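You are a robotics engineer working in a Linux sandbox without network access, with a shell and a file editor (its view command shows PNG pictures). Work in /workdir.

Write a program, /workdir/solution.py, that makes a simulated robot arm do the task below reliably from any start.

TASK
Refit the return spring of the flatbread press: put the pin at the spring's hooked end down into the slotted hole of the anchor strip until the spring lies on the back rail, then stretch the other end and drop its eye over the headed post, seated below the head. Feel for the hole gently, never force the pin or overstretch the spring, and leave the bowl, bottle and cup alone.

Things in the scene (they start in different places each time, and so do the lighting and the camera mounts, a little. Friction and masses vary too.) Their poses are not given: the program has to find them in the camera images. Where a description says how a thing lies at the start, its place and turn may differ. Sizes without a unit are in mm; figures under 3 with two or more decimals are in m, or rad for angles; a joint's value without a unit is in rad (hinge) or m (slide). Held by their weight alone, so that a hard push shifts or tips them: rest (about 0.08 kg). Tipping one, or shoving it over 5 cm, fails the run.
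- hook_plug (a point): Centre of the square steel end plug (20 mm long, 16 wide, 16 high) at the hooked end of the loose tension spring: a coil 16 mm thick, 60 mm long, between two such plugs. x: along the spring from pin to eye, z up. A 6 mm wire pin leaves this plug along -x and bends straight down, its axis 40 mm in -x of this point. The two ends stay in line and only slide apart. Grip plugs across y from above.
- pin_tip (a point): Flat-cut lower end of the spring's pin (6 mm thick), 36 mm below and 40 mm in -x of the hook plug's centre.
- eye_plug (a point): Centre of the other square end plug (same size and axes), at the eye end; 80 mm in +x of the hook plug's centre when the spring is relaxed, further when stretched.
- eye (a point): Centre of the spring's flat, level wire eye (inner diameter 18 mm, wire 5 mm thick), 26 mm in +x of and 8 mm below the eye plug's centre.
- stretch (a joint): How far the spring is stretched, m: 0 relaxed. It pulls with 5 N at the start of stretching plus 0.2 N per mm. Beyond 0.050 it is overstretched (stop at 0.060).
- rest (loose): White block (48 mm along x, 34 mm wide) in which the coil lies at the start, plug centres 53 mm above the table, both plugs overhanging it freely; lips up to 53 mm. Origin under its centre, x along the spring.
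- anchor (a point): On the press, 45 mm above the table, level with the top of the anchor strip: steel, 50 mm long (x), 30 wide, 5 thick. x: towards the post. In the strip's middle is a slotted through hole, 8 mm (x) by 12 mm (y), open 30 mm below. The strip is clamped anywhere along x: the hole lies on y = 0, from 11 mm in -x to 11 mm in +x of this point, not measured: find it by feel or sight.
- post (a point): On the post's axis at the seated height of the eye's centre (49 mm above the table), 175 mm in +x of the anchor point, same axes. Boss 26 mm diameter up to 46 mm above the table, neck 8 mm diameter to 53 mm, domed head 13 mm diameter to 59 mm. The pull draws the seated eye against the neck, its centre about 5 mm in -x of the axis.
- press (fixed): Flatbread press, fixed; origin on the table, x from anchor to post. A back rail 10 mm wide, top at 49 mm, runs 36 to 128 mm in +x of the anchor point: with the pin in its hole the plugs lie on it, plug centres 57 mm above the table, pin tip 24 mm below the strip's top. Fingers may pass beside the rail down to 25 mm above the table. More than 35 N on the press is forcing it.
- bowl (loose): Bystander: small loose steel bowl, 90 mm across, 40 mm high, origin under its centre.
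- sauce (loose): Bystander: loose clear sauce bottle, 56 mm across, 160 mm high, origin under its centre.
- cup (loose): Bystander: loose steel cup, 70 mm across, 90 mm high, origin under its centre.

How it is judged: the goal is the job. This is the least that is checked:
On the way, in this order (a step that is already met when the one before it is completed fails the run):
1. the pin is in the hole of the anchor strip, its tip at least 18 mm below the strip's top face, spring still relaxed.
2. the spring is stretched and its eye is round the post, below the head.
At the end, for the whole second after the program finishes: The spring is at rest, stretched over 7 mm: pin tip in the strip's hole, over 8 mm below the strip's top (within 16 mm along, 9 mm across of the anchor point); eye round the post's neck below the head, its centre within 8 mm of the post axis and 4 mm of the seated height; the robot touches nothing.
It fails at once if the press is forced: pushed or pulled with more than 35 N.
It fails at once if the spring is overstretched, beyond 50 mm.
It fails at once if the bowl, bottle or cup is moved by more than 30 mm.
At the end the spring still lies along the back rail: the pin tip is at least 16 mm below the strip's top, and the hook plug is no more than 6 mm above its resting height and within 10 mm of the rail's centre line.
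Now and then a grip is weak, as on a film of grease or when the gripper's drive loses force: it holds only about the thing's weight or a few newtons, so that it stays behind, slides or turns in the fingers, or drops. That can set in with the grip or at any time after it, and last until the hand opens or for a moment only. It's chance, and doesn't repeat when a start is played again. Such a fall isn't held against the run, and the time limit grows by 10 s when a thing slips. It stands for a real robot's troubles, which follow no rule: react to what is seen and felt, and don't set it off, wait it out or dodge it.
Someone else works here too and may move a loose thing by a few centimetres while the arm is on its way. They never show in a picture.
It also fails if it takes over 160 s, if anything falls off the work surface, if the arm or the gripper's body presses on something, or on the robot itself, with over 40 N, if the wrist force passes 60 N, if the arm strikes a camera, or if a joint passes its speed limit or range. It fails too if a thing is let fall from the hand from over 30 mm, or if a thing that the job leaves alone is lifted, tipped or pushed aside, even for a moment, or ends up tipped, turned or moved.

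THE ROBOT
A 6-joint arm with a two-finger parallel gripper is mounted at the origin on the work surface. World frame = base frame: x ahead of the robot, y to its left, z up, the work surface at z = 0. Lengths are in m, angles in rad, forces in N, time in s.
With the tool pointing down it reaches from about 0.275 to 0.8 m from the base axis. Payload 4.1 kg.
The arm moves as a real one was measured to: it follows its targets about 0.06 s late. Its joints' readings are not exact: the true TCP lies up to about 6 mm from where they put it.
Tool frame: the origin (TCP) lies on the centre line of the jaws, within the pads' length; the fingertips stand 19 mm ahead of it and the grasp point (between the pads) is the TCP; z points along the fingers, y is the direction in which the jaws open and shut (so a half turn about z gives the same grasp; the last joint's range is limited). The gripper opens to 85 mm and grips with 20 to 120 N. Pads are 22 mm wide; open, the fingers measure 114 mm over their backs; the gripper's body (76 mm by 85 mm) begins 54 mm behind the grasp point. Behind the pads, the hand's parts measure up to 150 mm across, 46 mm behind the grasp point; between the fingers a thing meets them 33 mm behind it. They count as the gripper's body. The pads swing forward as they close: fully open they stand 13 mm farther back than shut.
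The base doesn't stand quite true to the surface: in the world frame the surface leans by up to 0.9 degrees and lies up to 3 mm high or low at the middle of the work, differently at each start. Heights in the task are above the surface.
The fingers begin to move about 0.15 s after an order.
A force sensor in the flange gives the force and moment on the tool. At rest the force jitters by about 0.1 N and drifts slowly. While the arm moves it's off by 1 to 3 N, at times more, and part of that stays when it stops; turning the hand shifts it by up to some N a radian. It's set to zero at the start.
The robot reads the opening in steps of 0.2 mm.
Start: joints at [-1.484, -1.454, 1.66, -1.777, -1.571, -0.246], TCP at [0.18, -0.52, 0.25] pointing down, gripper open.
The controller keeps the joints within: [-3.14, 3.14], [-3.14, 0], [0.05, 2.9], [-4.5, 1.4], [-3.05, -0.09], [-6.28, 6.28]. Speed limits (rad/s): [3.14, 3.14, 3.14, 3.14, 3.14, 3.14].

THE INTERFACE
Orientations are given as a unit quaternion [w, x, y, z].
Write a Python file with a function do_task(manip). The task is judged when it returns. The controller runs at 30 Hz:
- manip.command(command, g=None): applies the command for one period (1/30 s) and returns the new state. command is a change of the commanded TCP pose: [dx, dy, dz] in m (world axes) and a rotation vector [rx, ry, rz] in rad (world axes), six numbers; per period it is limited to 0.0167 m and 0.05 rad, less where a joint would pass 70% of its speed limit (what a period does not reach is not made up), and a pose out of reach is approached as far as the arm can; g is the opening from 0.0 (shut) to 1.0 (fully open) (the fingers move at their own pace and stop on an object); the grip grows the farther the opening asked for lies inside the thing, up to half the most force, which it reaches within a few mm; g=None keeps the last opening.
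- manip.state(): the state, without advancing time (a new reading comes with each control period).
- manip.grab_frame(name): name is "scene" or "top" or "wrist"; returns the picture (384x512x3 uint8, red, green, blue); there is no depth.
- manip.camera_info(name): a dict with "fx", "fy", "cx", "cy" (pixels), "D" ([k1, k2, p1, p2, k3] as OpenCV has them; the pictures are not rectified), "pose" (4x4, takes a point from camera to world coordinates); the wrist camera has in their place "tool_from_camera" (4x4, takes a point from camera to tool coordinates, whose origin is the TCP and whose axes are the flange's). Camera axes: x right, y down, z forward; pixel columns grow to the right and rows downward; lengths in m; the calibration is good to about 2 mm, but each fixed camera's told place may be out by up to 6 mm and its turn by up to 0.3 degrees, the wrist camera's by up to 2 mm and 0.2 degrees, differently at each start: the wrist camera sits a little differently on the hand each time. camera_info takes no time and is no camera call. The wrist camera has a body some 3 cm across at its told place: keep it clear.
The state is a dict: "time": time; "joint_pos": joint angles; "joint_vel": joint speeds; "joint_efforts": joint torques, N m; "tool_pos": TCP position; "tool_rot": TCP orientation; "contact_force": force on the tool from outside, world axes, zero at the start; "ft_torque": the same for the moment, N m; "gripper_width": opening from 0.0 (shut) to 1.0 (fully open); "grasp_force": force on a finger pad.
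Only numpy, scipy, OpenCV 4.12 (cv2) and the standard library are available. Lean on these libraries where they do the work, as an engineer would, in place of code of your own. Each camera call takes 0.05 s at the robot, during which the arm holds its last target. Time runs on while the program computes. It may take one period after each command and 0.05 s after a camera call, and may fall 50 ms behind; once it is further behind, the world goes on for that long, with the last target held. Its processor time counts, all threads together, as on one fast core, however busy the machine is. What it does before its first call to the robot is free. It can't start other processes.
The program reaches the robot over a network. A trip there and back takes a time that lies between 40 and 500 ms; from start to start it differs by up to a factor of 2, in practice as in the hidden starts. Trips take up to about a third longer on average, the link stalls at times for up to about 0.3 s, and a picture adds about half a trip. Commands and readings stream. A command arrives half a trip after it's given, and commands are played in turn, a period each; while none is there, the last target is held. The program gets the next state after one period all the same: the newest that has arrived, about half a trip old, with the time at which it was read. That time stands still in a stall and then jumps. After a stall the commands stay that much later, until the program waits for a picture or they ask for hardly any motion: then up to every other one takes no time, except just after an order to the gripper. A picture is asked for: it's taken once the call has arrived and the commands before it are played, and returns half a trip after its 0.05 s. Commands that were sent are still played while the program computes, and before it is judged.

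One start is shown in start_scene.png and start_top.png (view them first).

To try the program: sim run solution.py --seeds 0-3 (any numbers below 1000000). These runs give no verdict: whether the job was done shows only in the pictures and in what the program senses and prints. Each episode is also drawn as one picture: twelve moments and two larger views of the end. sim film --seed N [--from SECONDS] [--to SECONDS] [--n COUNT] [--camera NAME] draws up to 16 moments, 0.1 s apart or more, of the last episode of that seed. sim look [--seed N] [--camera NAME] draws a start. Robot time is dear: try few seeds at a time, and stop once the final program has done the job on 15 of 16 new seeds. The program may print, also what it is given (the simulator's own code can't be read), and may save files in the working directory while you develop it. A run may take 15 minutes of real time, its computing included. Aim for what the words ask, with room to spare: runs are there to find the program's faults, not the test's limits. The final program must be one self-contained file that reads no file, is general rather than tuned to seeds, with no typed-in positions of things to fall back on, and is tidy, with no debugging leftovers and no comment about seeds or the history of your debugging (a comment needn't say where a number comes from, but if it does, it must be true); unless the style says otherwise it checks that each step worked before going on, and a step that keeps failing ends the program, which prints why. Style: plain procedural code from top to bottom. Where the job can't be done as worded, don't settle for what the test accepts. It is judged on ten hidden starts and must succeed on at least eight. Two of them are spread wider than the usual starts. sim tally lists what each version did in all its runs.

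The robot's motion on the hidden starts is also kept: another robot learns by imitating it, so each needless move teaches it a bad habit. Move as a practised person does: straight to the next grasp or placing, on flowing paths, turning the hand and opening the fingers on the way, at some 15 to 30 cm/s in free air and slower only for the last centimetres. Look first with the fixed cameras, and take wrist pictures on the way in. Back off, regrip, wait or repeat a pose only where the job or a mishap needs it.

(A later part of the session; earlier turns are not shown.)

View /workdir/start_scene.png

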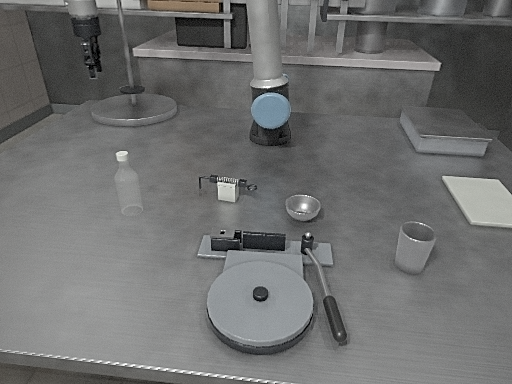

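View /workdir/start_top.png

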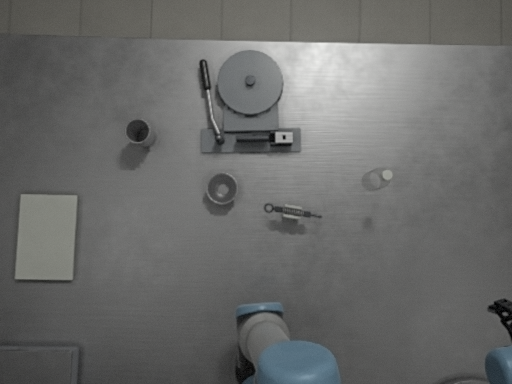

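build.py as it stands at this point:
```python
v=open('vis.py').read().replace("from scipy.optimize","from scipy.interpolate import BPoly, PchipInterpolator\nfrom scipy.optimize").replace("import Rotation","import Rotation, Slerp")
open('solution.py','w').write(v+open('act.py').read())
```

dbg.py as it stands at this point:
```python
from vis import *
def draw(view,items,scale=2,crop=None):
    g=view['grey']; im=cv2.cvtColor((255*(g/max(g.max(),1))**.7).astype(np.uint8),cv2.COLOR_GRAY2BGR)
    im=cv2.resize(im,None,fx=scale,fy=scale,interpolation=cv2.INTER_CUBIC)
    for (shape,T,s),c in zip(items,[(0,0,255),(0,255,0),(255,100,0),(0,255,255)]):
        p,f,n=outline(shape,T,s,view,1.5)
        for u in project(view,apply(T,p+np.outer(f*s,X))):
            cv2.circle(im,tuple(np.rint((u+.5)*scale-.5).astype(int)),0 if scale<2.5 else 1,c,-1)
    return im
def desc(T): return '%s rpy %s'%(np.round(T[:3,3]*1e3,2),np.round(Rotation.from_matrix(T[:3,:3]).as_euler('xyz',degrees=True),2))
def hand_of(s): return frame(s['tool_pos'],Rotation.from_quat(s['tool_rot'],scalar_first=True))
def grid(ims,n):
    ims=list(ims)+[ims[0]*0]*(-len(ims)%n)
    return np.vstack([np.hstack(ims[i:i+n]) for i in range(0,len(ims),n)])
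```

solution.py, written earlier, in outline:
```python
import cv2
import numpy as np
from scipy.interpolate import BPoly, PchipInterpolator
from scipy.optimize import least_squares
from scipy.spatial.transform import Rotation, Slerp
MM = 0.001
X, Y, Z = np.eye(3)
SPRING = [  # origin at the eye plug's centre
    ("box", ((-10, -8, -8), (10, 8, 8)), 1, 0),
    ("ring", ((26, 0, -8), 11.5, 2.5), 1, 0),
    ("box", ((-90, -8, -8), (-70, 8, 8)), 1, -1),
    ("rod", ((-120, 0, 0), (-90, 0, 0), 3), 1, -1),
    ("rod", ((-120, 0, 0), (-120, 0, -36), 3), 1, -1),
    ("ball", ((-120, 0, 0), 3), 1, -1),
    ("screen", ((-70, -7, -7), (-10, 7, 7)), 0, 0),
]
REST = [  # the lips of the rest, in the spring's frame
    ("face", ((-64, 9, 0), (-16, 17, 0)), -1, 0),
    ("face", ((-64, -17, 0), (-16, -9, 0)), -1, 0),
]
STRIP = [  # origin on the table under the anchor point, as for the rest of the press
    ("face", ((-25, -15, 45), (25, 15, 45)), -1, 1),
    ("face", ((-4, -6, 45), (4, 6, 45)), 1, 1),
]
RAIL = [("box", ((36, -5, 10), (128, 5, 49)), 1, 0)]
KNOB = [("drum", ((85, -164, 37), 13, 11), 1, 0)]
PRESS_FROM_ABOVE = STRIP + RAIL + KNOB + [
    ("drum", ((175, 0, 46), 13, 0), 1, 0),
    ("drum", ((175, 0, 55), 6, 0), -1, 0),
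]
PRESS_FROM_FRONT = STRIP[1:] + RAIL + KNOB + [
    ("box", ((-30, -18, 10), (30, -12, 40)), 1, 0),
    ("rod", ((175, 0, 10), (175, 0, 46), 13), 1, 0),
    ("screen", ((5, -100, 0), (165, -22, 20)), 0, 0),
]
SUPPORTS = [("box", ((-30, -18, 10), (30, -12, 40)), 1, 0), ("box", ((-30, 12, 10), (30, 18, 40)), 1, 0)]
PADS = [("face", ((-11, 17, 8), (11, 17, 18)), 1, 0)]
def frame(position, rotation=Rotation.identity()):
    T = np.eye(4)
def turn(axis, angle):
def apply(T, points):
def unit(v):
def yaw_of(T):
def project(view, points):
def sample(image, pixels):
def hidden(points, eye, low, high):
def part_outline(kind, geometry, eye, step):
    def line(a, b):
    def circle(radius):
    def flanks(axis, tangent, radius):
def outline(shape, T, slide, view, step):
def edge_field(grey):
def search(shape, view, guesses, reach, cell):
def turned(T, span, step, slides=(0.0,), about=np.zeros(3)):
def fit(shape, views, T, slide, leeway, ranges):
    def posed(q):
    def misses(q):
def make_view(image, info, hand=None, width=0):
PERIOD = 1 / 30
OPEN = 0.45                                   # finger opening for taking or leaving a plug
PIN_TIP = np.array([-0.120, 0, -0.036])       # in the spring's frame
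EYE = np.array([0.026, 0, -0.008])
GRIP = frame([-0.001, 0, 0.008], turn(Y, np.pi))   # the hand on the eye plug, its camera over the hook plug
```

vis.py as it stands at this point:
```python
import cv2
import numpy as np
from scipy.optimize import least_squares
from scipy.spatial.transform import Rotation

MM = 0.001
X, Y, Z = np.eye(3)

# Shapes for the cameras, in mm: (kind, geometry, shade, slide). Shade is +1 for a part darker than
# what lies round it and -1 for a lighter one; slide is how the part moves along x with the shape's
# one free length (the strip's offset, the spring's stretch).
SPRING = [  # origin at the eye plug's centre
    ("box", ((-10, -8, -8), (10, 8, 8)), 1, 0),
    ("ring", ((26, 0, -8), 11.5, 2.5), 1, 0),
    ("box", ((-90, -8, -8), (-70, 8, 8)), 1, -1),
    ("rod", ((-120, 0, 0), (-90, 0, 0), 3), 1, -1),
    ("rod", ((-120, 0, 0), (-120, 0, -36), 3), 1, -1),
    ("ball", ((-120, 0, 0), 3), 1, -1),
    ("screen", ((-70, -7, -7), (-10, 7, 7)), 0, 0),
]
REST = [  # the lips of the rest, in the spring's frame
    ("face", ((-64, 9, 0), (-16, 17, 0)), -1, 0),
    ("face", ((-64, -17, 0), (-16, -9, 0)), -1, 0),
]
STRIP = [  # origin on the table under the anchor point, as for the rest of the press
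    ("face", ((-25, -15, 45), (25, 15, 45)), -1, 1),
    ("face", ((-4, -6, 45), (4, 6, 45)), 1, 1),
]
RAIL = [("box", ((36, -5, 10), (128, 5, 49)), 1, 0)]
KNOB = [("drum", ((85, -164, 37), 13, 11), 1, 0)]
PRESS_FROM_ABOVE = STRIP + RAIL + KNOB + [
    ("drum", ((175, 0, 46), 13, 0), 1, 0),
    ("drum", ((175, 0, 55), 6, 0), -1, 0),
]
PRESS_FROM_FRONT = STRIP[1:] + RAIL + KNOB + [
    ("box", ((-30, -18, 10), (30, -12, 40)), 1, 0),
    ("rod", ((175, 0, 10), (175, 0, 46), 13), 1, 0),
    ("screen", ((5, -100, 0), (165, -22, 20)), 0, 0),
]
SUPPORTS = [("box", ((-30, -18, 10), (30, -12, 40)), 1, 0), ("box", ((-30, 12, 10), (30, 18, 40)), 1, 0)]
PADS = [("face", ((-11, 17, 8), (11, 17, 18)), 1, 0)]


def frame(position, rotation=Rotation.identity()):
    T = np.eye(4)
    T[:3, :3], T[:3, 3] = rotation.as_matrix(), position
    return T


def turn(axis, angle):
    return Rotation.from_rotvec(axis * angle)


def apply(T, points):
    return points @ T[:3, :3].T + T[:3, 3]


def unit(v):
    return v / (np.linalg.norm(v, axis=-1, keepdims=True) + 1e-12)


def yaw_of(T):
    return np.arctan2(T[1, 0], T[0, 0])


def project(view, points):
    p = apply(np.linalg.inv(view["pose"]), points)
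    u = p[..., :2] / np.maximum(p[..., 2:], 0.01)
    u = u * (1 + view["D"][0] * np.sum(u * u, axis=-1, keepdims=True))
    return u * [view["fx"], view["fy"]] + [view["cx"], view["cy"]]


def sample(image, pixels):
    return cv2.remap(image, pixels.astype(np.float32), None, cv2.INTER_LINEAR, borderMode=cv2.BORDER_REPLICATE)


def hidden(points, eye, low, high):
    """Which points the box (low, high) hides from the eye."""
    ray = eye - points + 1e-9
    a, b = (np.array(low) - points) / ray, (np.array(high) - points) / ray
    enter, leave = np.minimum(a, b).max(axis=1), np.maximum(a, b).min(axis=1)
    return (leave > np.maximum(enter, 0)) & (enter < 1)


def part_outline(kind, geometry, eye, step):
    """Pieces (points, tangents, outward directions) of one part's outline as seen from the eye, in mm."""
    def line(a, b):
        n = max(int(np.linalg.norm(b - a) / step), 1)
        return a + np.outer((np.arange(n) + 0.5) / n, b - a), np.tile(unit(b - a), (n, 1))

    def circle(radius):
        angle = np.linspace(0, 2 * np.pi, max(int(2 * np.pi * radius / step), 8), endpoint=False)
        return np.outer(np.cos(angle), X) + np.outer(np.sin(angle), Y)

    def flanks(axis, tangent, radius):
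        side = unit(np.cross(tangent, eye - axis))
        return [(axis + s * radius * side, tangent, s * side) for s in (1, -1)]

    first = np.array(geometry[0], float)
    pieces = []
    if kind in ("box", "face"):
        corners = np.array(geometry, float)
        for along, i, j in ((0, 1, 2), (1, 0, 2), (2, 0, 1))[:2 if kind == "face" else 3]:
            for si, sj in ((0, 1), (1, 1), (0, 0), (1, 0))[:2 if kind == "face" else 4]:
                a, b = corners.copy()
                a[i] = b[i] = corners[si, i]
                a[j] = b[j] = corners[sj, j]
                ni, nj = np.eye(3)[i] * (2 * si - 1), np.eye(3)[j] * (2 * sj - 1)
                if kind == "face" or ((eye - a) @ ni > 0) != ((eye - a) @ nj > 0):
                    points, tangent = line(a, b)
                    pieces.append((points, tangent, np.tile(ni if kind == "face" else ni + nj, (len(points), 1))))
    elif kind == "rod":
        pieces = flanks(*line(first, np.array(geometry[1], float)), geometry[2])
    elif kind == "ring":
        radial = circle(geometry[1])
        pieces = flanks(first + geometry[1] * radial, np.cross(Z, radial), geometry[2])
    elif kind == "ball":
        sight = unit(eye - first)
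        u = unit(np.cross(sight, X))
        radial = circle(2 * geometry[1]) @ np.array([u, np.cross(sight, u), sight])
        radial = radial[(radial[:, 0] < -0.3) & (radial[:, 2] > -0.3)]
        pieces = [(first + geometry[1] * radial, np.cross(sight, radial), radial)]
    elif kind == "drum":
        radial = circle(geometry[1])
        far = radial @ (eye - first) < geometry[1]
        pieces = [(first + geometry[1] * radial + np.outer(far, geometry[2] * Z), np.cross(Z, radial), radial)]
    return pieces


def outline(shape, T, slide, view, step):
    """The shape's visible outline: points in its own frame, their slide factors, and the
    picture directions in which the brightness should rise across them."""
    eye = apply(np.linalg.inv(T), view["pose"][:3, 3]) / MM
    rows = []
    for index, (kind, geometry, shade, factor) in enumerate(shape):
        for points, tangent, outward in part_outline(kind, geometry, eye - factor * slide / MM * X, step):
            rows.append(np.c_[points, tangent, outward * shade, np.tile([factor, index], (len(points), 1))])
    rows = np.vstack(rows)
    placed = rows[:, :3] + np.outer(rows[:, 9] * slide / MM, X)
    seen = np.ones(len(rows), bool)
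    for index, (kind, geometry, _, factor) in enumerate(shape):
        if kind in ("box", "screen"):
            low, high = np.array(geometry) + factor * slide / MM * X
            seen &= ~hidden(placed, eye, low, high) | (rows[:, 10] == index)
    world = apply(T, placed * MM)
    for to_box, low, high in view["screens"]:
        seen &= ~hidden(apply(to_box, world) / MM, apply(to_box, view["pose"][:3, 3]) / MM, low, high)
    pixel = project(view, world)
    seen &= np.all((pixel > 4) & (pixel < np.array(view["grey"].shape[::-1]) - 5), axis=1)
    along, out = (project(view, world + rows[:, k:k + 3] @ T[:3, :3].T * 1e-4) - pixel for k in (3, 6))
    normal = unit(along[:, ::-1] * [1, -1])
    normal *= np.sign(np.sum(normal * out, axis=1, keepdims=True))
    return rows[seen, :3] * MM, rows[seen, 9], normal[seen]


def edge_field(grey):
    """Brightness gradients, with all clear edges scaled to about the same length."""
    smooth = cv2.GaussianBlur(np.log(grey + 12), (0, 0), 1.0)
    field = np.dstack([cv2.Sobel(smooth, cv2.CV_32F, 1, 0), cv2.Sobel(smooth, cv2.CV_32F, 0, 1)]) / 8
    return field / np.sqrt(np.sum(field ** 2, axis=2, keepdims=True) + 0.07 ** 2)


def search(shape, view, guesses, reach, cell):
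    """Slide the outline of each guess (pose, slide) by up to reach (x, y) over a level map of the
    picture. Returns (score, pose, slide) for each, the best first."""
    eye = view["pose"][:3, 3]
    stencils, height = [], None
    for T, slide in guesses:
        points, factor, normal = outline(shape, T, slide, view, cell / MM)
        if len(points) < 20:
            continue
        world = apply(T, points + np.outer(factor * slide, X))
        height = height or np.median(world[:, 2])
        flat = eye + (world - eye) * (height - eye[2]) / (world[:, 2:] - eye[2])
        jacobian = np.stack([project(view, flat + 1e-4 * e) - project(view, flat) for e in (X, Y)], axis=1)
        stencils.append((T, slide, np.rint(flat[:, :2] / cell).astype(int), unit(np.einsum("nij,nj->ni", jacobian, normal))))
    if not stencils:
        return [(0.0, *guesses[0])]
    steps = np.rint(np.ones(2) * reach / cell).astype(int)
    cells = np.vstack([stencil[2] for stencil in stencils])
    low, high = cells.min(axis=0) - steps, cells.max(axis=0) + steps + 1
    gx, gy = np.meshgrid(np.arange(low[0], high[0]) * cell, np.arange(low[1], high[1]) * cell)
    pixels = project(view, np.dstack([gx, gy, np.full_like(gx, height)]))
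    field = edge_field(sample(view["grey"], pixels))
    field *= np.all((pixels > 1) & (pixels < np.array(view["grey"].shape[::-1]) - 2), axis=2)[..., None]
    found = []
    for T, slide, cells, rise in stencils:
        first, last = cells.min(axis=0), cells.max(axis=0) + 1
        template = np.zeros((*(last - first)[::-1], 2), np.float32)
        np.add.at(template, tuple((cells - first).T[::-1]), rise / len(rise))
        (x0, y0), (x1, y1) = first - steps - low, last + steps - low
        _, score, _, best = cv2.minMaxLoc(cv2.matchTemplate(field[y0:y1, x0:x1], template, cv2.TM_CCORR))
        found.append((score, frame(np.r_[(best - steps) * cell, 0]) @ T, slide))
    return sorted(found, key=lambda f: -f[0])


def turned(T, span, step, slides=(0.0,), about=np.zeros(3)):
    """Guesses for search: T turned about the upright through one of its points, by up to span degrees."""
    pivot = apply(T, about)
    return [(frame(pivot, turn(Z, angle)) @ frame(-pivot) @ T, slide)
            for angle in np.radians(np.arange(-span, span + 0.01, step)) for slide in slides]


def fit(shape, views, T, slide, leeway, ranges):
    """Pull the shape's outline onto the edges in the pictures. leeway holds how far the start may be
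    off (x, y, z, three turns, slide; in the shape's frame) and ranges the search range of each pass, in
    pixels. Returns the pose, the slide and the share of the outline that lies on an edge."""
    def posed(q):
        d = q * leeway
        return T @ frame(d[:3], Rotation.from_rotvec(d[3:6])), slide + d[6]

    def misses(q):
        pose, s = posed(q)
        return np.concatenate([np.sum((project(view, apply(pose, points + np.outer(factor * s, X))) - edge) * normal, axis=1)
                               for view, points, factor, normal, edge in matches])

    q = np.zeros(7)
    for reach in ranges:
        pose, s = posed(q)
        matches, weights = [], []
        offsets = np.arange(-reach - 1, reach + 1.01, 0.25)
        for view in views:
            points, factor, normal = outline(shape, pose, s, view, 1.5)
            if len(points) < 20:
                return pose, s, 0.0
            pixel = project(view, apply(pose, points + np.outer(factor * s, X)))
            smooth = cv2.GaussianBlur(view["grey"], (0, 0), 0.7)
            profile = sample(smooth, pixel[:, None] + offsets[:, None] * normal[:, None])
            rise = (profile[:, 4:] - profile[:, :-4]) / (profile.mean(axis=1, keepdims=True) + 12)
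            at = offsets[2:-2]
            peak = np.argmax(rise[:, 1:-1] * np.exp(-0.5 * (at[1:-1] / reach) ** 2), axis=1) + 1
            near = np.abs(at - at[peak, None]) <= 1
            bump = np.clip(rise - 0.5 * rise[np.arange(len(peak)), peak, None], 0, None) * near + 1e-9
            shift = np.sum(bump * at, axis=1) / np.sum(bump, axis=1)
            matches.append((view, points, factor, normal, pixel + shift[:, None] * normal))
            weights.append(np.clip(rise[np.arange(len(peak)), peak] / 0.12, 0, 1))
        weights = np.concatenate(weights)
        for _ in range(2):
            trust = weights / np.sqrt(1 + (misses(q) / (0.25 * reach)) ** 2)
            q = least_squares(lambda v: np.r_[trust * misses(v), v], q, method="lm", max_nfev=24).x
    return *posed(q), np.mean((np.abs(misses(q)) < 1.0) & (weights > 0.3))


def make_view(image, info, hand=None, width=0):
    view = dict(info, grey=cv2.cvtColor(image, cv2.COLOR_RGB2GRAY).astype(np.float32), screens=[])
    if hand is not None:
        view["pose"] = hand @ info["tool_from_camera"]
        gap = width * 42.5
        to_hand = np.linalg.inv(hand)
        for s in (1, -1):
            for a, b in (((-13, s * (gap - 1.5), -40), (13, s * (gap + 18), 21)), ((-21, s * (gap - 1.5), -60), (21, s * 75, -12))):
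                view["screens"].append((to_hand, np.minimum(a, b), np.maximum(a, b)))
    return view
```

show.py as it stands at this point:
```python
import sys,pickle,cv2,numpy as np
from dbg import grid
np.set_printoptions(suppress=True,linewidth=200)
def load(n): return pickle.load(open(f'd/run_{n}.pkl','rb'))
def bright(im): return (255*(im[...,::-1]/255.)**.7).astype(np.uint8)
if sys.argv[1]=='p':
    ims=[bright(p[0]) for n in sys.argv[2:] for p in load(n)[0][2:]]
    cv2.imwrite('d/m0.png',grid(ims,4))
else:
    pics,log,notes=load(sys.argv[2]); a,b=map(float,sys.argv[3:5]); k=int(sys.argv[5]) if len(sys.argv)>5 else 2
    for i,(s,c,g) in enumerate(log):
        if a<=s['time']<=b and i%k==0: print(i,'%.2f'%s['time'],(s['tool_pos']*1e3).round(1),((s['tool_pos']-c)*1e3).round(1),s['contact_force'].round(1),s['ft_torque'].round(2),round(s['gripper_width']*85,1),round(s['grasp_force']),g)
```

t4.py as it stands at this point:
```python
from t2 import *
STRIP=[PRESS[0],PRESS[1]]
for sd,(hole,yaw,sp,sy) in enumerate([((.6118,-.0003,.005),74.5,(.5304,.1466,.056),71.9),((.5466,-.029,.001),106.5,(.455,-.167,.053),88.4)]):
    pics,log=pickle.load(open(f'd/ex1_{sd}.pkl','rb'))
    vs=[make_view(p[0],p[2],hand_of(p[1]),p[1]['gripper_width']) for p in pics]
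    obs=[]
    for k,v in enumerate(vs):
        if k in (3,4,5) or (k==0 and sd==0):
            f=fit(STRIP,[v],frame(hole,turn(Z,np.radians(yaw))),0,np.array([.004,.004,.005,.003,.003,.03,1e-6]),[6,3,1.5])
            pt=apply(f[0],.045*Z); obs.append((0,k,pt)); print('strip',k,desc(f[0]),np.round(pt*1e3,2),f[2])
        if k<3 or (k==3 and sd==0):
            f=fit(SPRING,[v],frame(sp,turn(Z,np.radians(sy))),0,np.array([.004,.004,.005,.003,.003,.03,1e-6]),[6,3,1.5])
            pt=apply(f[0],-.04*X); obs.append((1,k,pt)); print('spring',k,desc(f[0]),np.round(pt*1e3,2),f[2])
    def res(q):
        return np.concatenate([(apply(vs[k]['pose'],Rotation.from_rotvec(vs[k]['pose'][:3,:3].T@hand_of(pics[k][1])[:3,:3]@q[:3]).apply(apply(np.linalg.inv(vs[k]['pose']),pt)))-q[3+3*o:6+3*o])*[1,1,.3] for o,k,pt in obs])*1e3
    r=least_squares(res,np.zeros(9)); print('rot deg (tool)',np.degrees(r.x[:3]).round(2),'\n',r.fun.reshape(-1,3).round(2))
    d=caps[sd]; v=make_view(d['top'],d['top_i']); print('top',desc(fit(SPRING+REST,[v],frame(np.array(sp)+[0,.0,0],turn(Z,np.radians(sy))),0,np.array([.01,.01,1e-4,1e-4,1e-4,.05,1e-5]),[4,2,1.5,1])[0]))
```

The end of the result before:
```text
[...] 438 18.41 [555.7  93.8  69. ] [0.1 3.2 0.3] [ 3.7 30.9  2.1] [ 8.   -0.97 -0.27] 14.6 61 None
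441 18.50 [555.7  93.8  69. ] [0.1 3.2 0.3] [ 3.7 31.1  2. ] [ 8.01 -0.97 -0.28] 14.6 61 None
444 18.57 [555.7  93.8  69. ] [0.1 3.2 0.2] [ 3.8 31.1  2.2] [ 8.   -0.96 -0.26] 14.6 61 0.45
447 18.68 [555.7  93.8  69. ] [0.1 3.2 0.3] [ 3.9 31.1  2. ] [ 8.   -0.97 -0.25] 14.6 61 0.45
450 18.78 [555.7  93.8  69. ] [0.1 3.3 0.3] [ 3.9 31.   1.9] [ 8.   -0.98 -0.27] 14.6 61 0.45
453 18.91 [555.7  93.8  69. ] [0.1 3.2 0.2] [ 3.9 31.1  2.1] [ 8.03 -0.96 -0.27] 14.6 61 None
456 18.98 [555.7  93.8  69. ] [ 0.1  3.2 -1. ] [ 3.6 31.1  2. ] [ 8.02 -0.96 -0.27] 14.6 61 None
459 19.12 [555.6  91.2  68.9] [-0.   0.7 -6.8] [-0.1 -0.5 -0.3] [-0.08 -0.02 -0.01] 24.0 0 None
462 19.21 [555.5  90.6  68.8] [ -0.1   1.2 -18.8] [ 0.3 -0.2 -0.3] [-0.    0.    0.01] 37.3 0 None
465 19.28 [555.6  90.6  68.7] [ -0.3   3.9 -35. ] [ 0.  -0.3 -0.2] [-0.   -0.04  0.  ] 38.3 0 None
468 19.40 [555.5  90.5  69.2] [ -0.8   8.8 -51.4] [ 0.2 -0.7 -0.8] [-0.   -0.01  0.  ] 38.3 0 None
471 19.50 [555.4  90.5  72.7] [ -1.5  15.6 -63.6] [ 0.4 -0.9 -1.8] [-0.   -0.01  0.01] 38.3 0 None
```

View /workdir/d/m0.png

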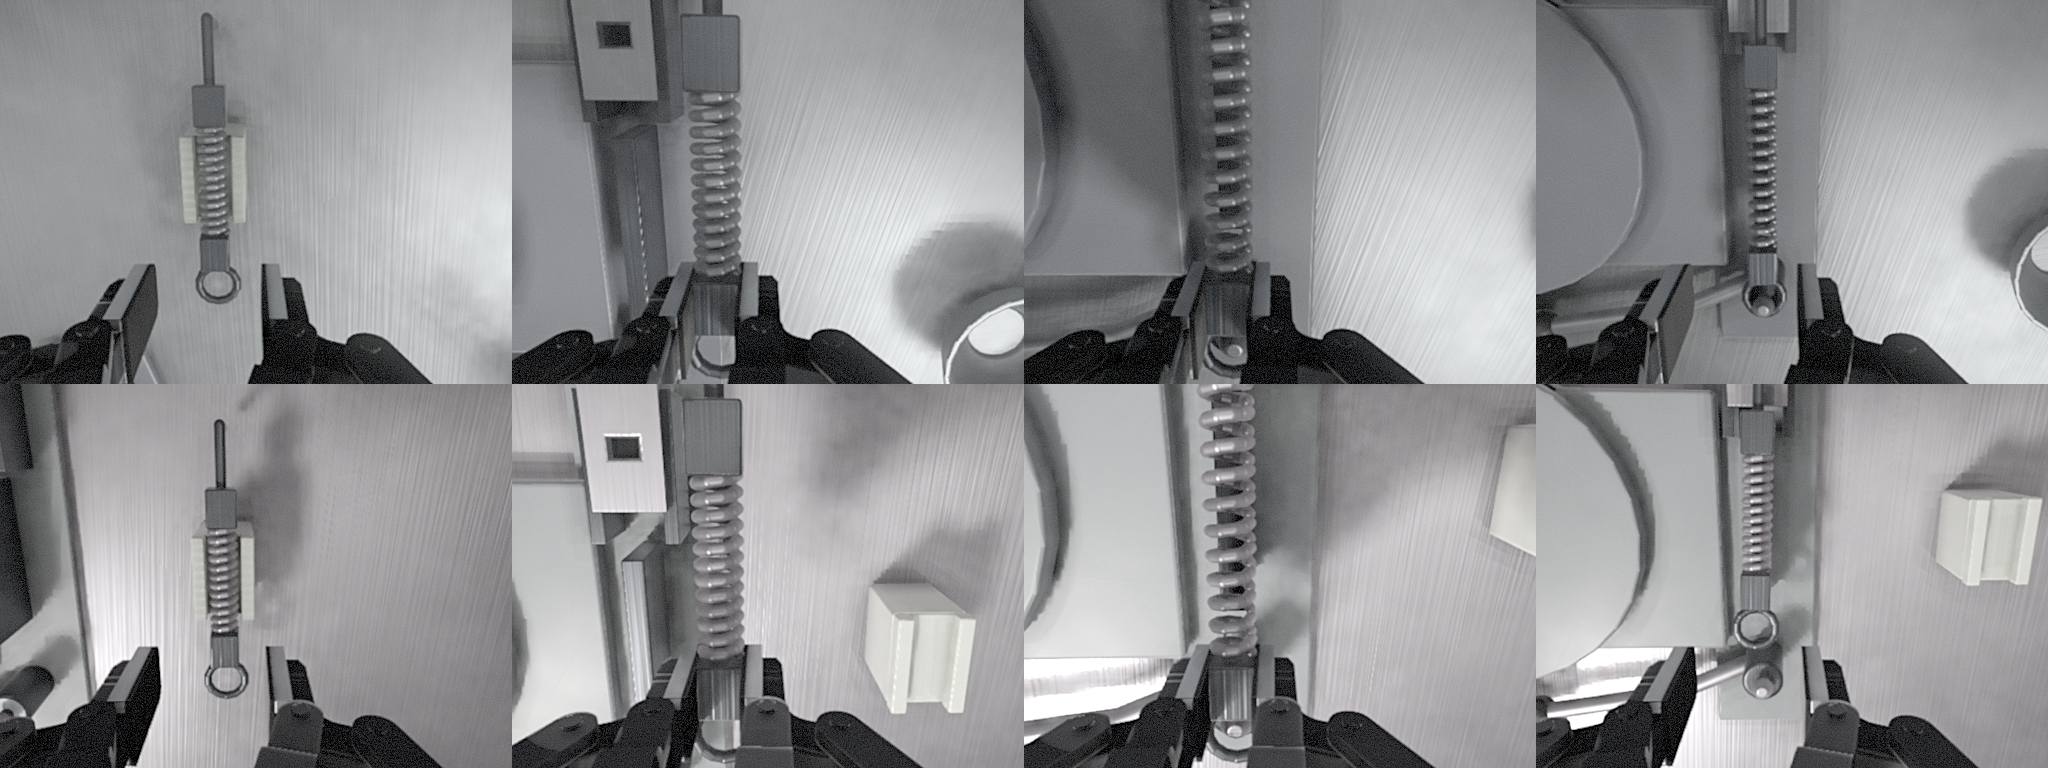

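```bash
cd /workdir; python - <<'E'
s=open('vis.py').read()
s=s.replace('''        pose, s = posed(q)
        return np.concatenate(''','''        pose, s = posed(q)
        return 0.3 * q[7] + np.concatenate(''').replace("d = q * leeway","d = q[:7] * leeway").replace("q = np.zeros(7)","q = np.zeros(8)   # the last one is how far bright areas spread over their edges")
s=s.replace("    return *posed(q), np","    fit.b = q[7] * .3\n    return *posed(q), np")
open('vis.py','w').write(s)
E
python build.py; cat > t6.py <<'E'
from solution import *
from dbg import desc,grid,draw
import pickle,sys
np.set_printoptions(suppress=True,linewidth=200)
o=[]
for n in sys.argv[1:]:
    pics,log,notes=pickle.load(open(f'd/run_{n}.pkl','rb')); N={a[0]:a[1:] for _,a in notes}
    vs=[make_view(p[0],p[2],read_pose(p[1]),p[1]['gripper_width']) for p in pics[2:]]
    off=(N['press'][1]+N['press'][2])/2e3
    a=fit(SPRING,[vs[0]],N['A'][0],0,leeway(4,4,5,.3,.3,2,0),[6,3,1.5]); print('A',desc(a[0]),a[2],fit.b,'was',desc(N['A'][0]))
    hand=read_pose(pics[3][1])
    for L in (leeway(3,3,1,.2,.3,.3,0),leeway(3,3,4,.2,1,.3,0)):
        c=fit(SPRING,[vs[1]],hand@np.linalg.inv(GRIP),0,L,[8,4,2,1.5]); print('held',desc(GRIP@np.linalg.inv(hand)@c[0]),c[2],fit.b)
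    v=dict(vs[1],screens=vs[1]['screens']+[(np.linalg.inv(c[0]),(-125,-9,-9),(10,9,9))])
    p=fit(STRIP,[v],N['C press'][0],off,leeway(3,3,4,.2,.2,2,0),[5,2.5,1.5]); print('strip',desc(p[0]),p[2],fit.b,'was',desc(N['C press'][0]))
    o.append(draw(vs[1],[(SPRING,c[0],0),(STRIP+RAIL+SUPPORTS,p[0],off)],3)[:,100:900])
    im=cv2.resize((255*(pics[4][0][288:384,150:250,::-1]/255)**.6).astype(np.uint8),None,fx=8,fy=8,interpolation=cv2.INTER_CUBIC)
    o[-1]=np.vstack([o[-1],im])
cv2.imwrite('d/m0.png',np.hstack(o))
E
python t6.py 402811 396439; python t4.py | grep -E "^(strip|spring|rot)"
```

View /workdir/d/m0.png

```text
A [ 455.95 -167.31   53.3 ] rpy [ 0.03  0.14 87.67] 0.826530612244898 -0.2696583144899864 was [ 455.93 -167.15   52.92] rpy [-0.04 -0.   87.73]
held [-0.64 -1.68  0.37] rpy [-0.04 -0.05 -0.32] 0.6896551724137931 -0.19494316377666215
held [-0.65 -1.66  0.02] rpy [-0.06 -0.52 -0.29] 0.7294117647058823 -0.2001917879923751
strip [544.62 -27.32   4.24] rpy [ -0.01   0.   105.77] 0.9565217391304348 0.3618833105247491 was [545.33 -27.02   1.9 ] rpy [ -0.02   0.   105.81]
A [425.16  69.12  49.72] rpy [-0.36 -0.19 93.98] 0.8372881355932204 -0.3286010541507374 was [425.27  69.39  49.2 ] rpy [-0.22 -0.22 93.88]
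held [-0.48 -0.61  0.56] rpy [-0.08 -0.13 -0.16] 0.7241379310344828 -0.3193063198665687
held [-0.48 -0.67 -0.12] rpy [-0.09 -0.97 -0.16] 0.8 -0.3436282986938614
strip [564.22 -51.64   4.38] rpy [-0.06 -0.01 93.22] 0.9811320754716981 0.14211254385862326 was [564.45 -51.63   3.59] rpy [-0.04 -0.01 93.24]
Traceback (most recent call last):
  File "/workdir/t4.py", line 2, in <module>
    STRIP=[PRESS[0],PRESS[1]]
           ^^^^^
NameError: name 'PRESS' is not defined. Did you mean: 'REST'?
```

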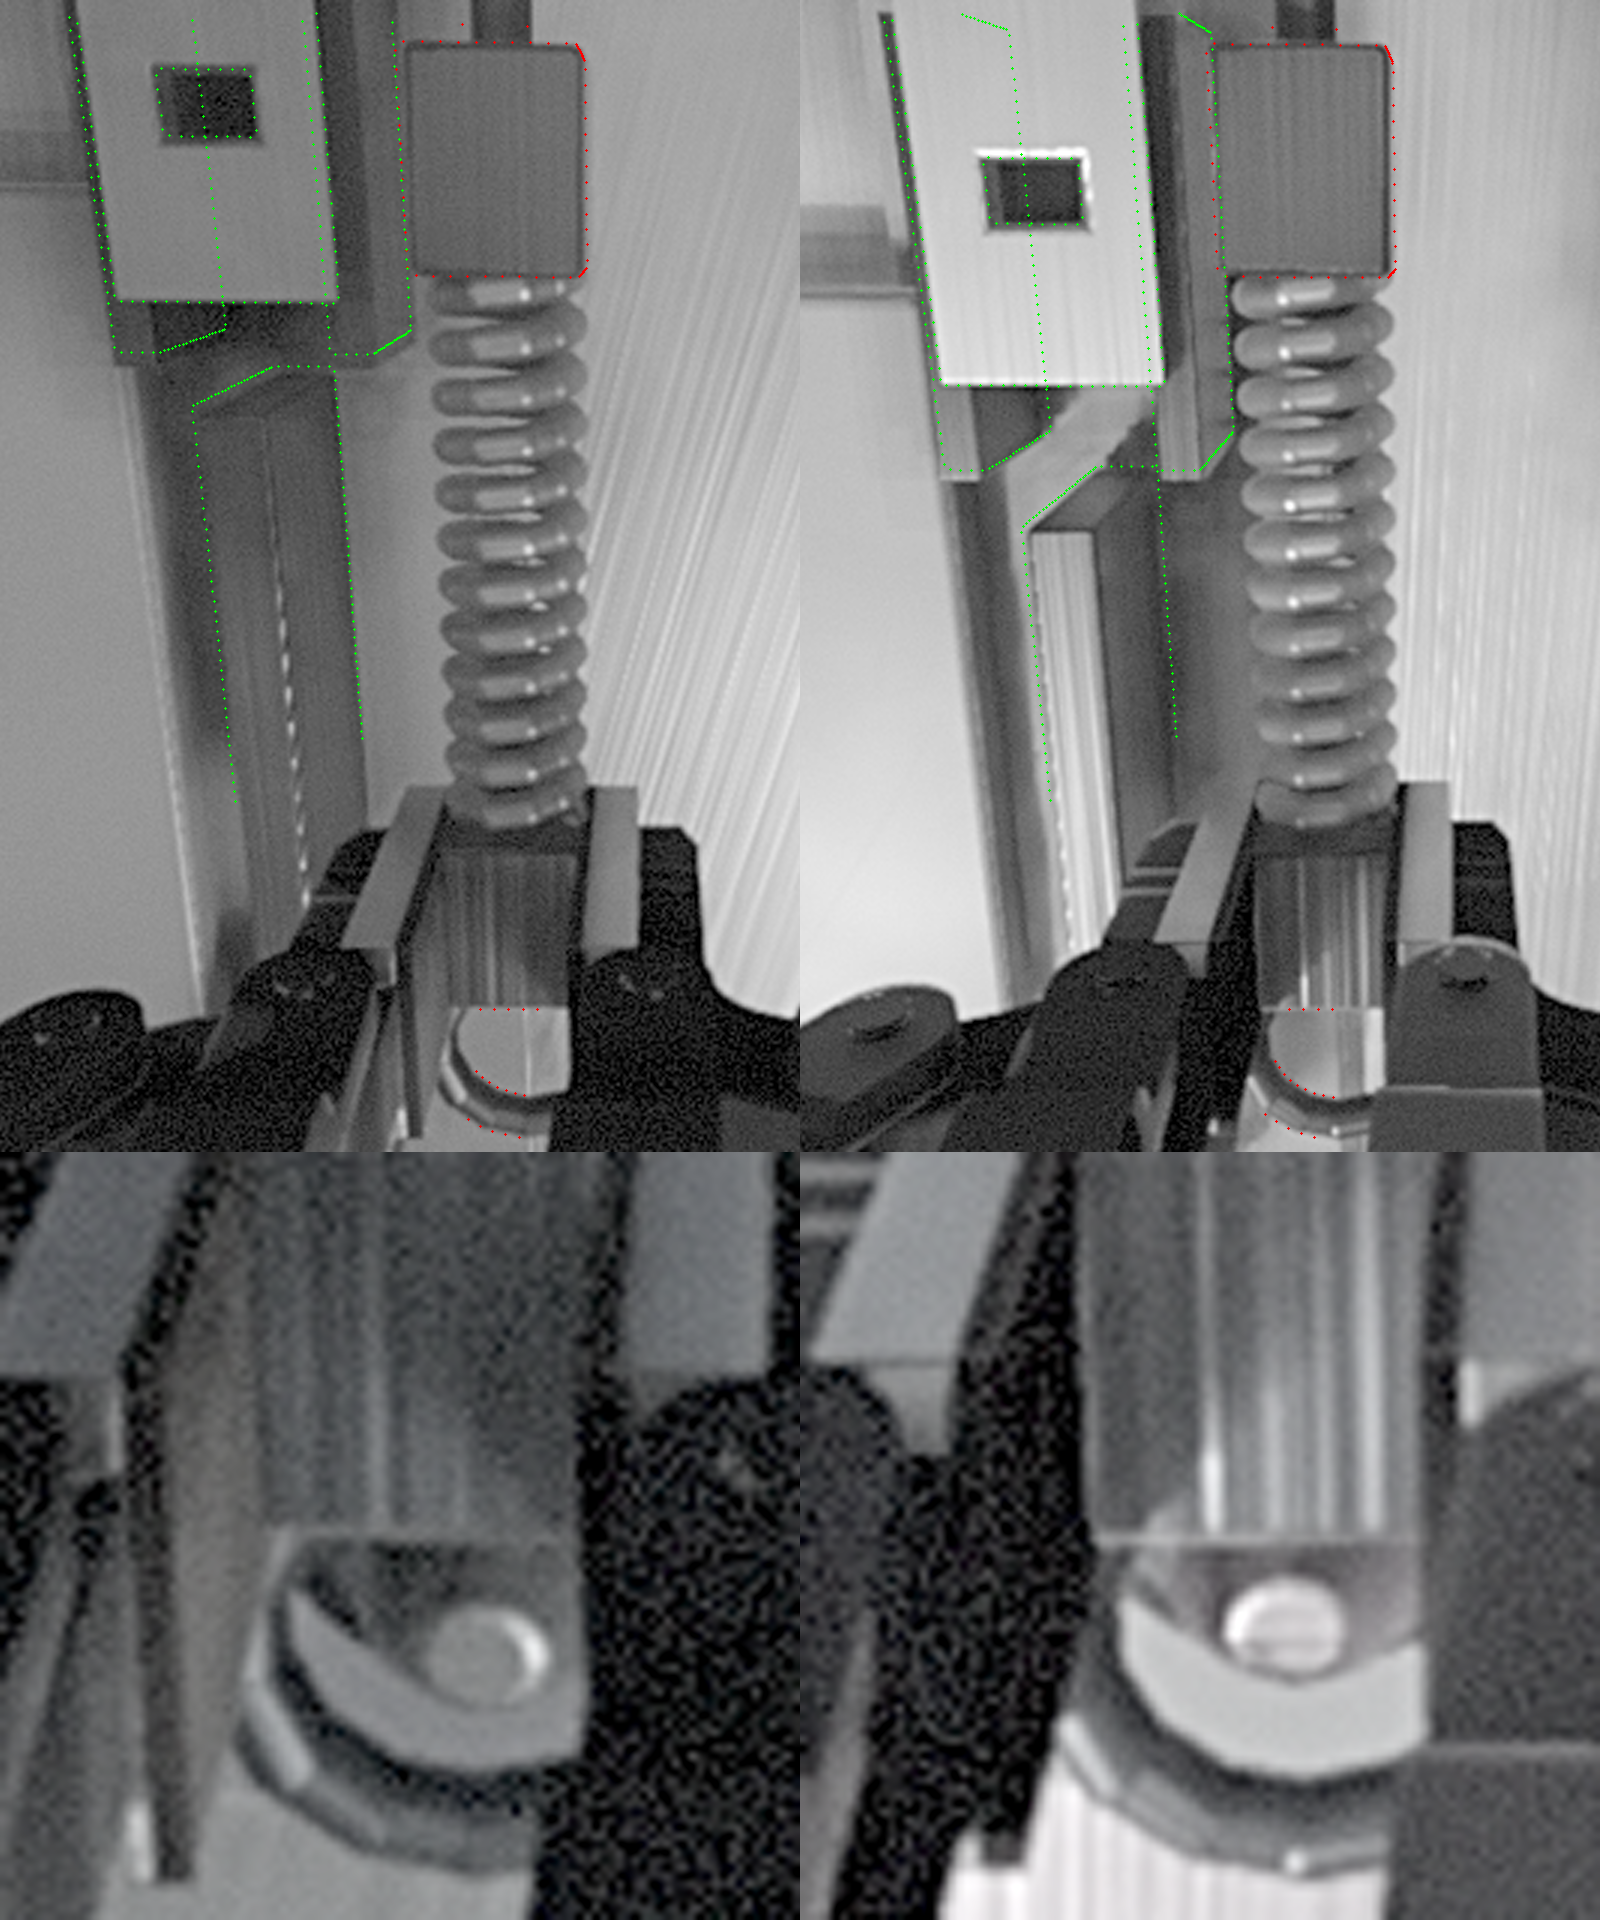

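```bash
cd /workdir; python - <<'E'
s=open('vis.py').read()
s=s.replace("return 0.3 * q[7] + np.concatenate(","return np.concatenate(").replace("d = q[:7] * leeway","d = q * leeway").replace("q = np.zeros(8)   # the last one is how far bright areas spread over their edges","q = np.zeros(7)").replace("    fit.b = q[7] * .3\n","")
a=s.index('SUPPORTS =');b=s.index('def frame')
s=s[:a]+'''# From the wrist the strip's lit side and the hole's chamfer pass for its edges; these three edges are clean.
STRIP_EDGES = [
    ("edge", ((-25, -14, 45), (-25, 14, 45), -X), -1, 1),
    ("edge", ((25, -14, 45), (25, 14, 45), X), -1, 1),
    ("edge", ((-24, -15, 45), (24, -15, 45), -Y), -1, 1),
]
PADS = [("box", ((-11, 19, -12), (11, 19.2, 16)), 1, 0), ("box", ((-11, -19.2, -12), (11, -19, 16)), 1, 0)]


'''+s[b:]
s=s.replace('''    elif kind == "rod":''','''    elif kind == "edge":
        points, tangent = line(first, np.array(geometry[1], float))
        pieces = [(points, tangent, np.tile(geometry[2], (len(points), 1)))]
    elif kind == "rod":''')
s=s.replace('''("face", ((-4, -6, 45), (4, 6, 45)), 1, 1)''','''("face", ((-4.3, -6.3, 45), (4.3, 6.3, 45)), 1, 1)''')
open('vis.py','w').write(s)
E
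python build.py; cat > t7.py <<'E'
from solution import *
from dbg import desc,grid,draw
import pickle,sys
np.set_printoptions(suppress=True,linewidth=200)
o=[]
for sd,(hole,yaw) in enumerate([((.6118,-.0003,.003),73.8),((.5466,-.029,.0),105.8)]):
    pics,log=pickle.load(open(f'd/ex1_{sd}.pkl','rb'))
    for k in (3,4,5):
        p=pics[k]; v=make_view(p[0],p[2],read_pose(p[1]),p[1]['gripper_width'])
        T=search(STRIP,v,[(frame(hole,turn(Z,np.radians(yaw))),0)],.01,.001)[0][1]
        f=fit(STRIP_EDGES,[v],T,0,leeway(3,3,5,.2,.2,2,0),[6,3,1.5]); print(sd,k,desc(f[0]),f[2])
for n in sys.argv[1:]:
    pics,log,notes=pickle.load(open(f'd/run_{n}.pkl','rb')); N={a[0]:a[1:] for _,a in notes}
    p=pics[2]; v=make_view(p[0],p[2],np.eye(4),p[1]['gripper_width']); v['screens']=[]
    f=fit(PADS,[v],np.eye(4),0,leeway(2,2,2,0,0,0,0),[8,4,2]); print(desc(f[0]),f[2],desc(N['C held'][0]))
    o.append(draw(v,[(PADS,f[0],0)],3)[700:,300:1000])
cv2.imwrite('d/m0.png',np.hstack(o))
E
python t7.py 402811 396439
```

View /workdir/d/m0.png

```text
0 3 [612.2   -0.65   3.88] rpy [-0.   -0.   73.89] 1.0
0 4 [612.13  -0.44   3.66] rpy [-0.   -0.   73.82] 1.0
0 5 [611.79  -0.45   4.09] rpy [-0.01 -0.   73.87] 1.0
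1 3 [546.73 -29.21   0.33] rpy [ -0.    -0.   105.86] 1.0
1 4 [547.06 -29.16   0.12] rpy [  0.    -0.   105.93] 1.0
1 5 [546.72 -29.24  -0.09] rpy [ -0.     0.   105.85] 1.0
[ 2.4  -0.92 -3.  ] rpy [0. 0. 0.] 0.4393939393939394 [-0.56 -1.59  0.3 ] rpy [-0.02  0.   -0.26]
[ 3.9   0.57 -4.59] rpy [0. 0. 0.] 0.6590909090909091 [-0.52 -0.78  0.33] rpy [-0.05 -0.03 -0.18]
```

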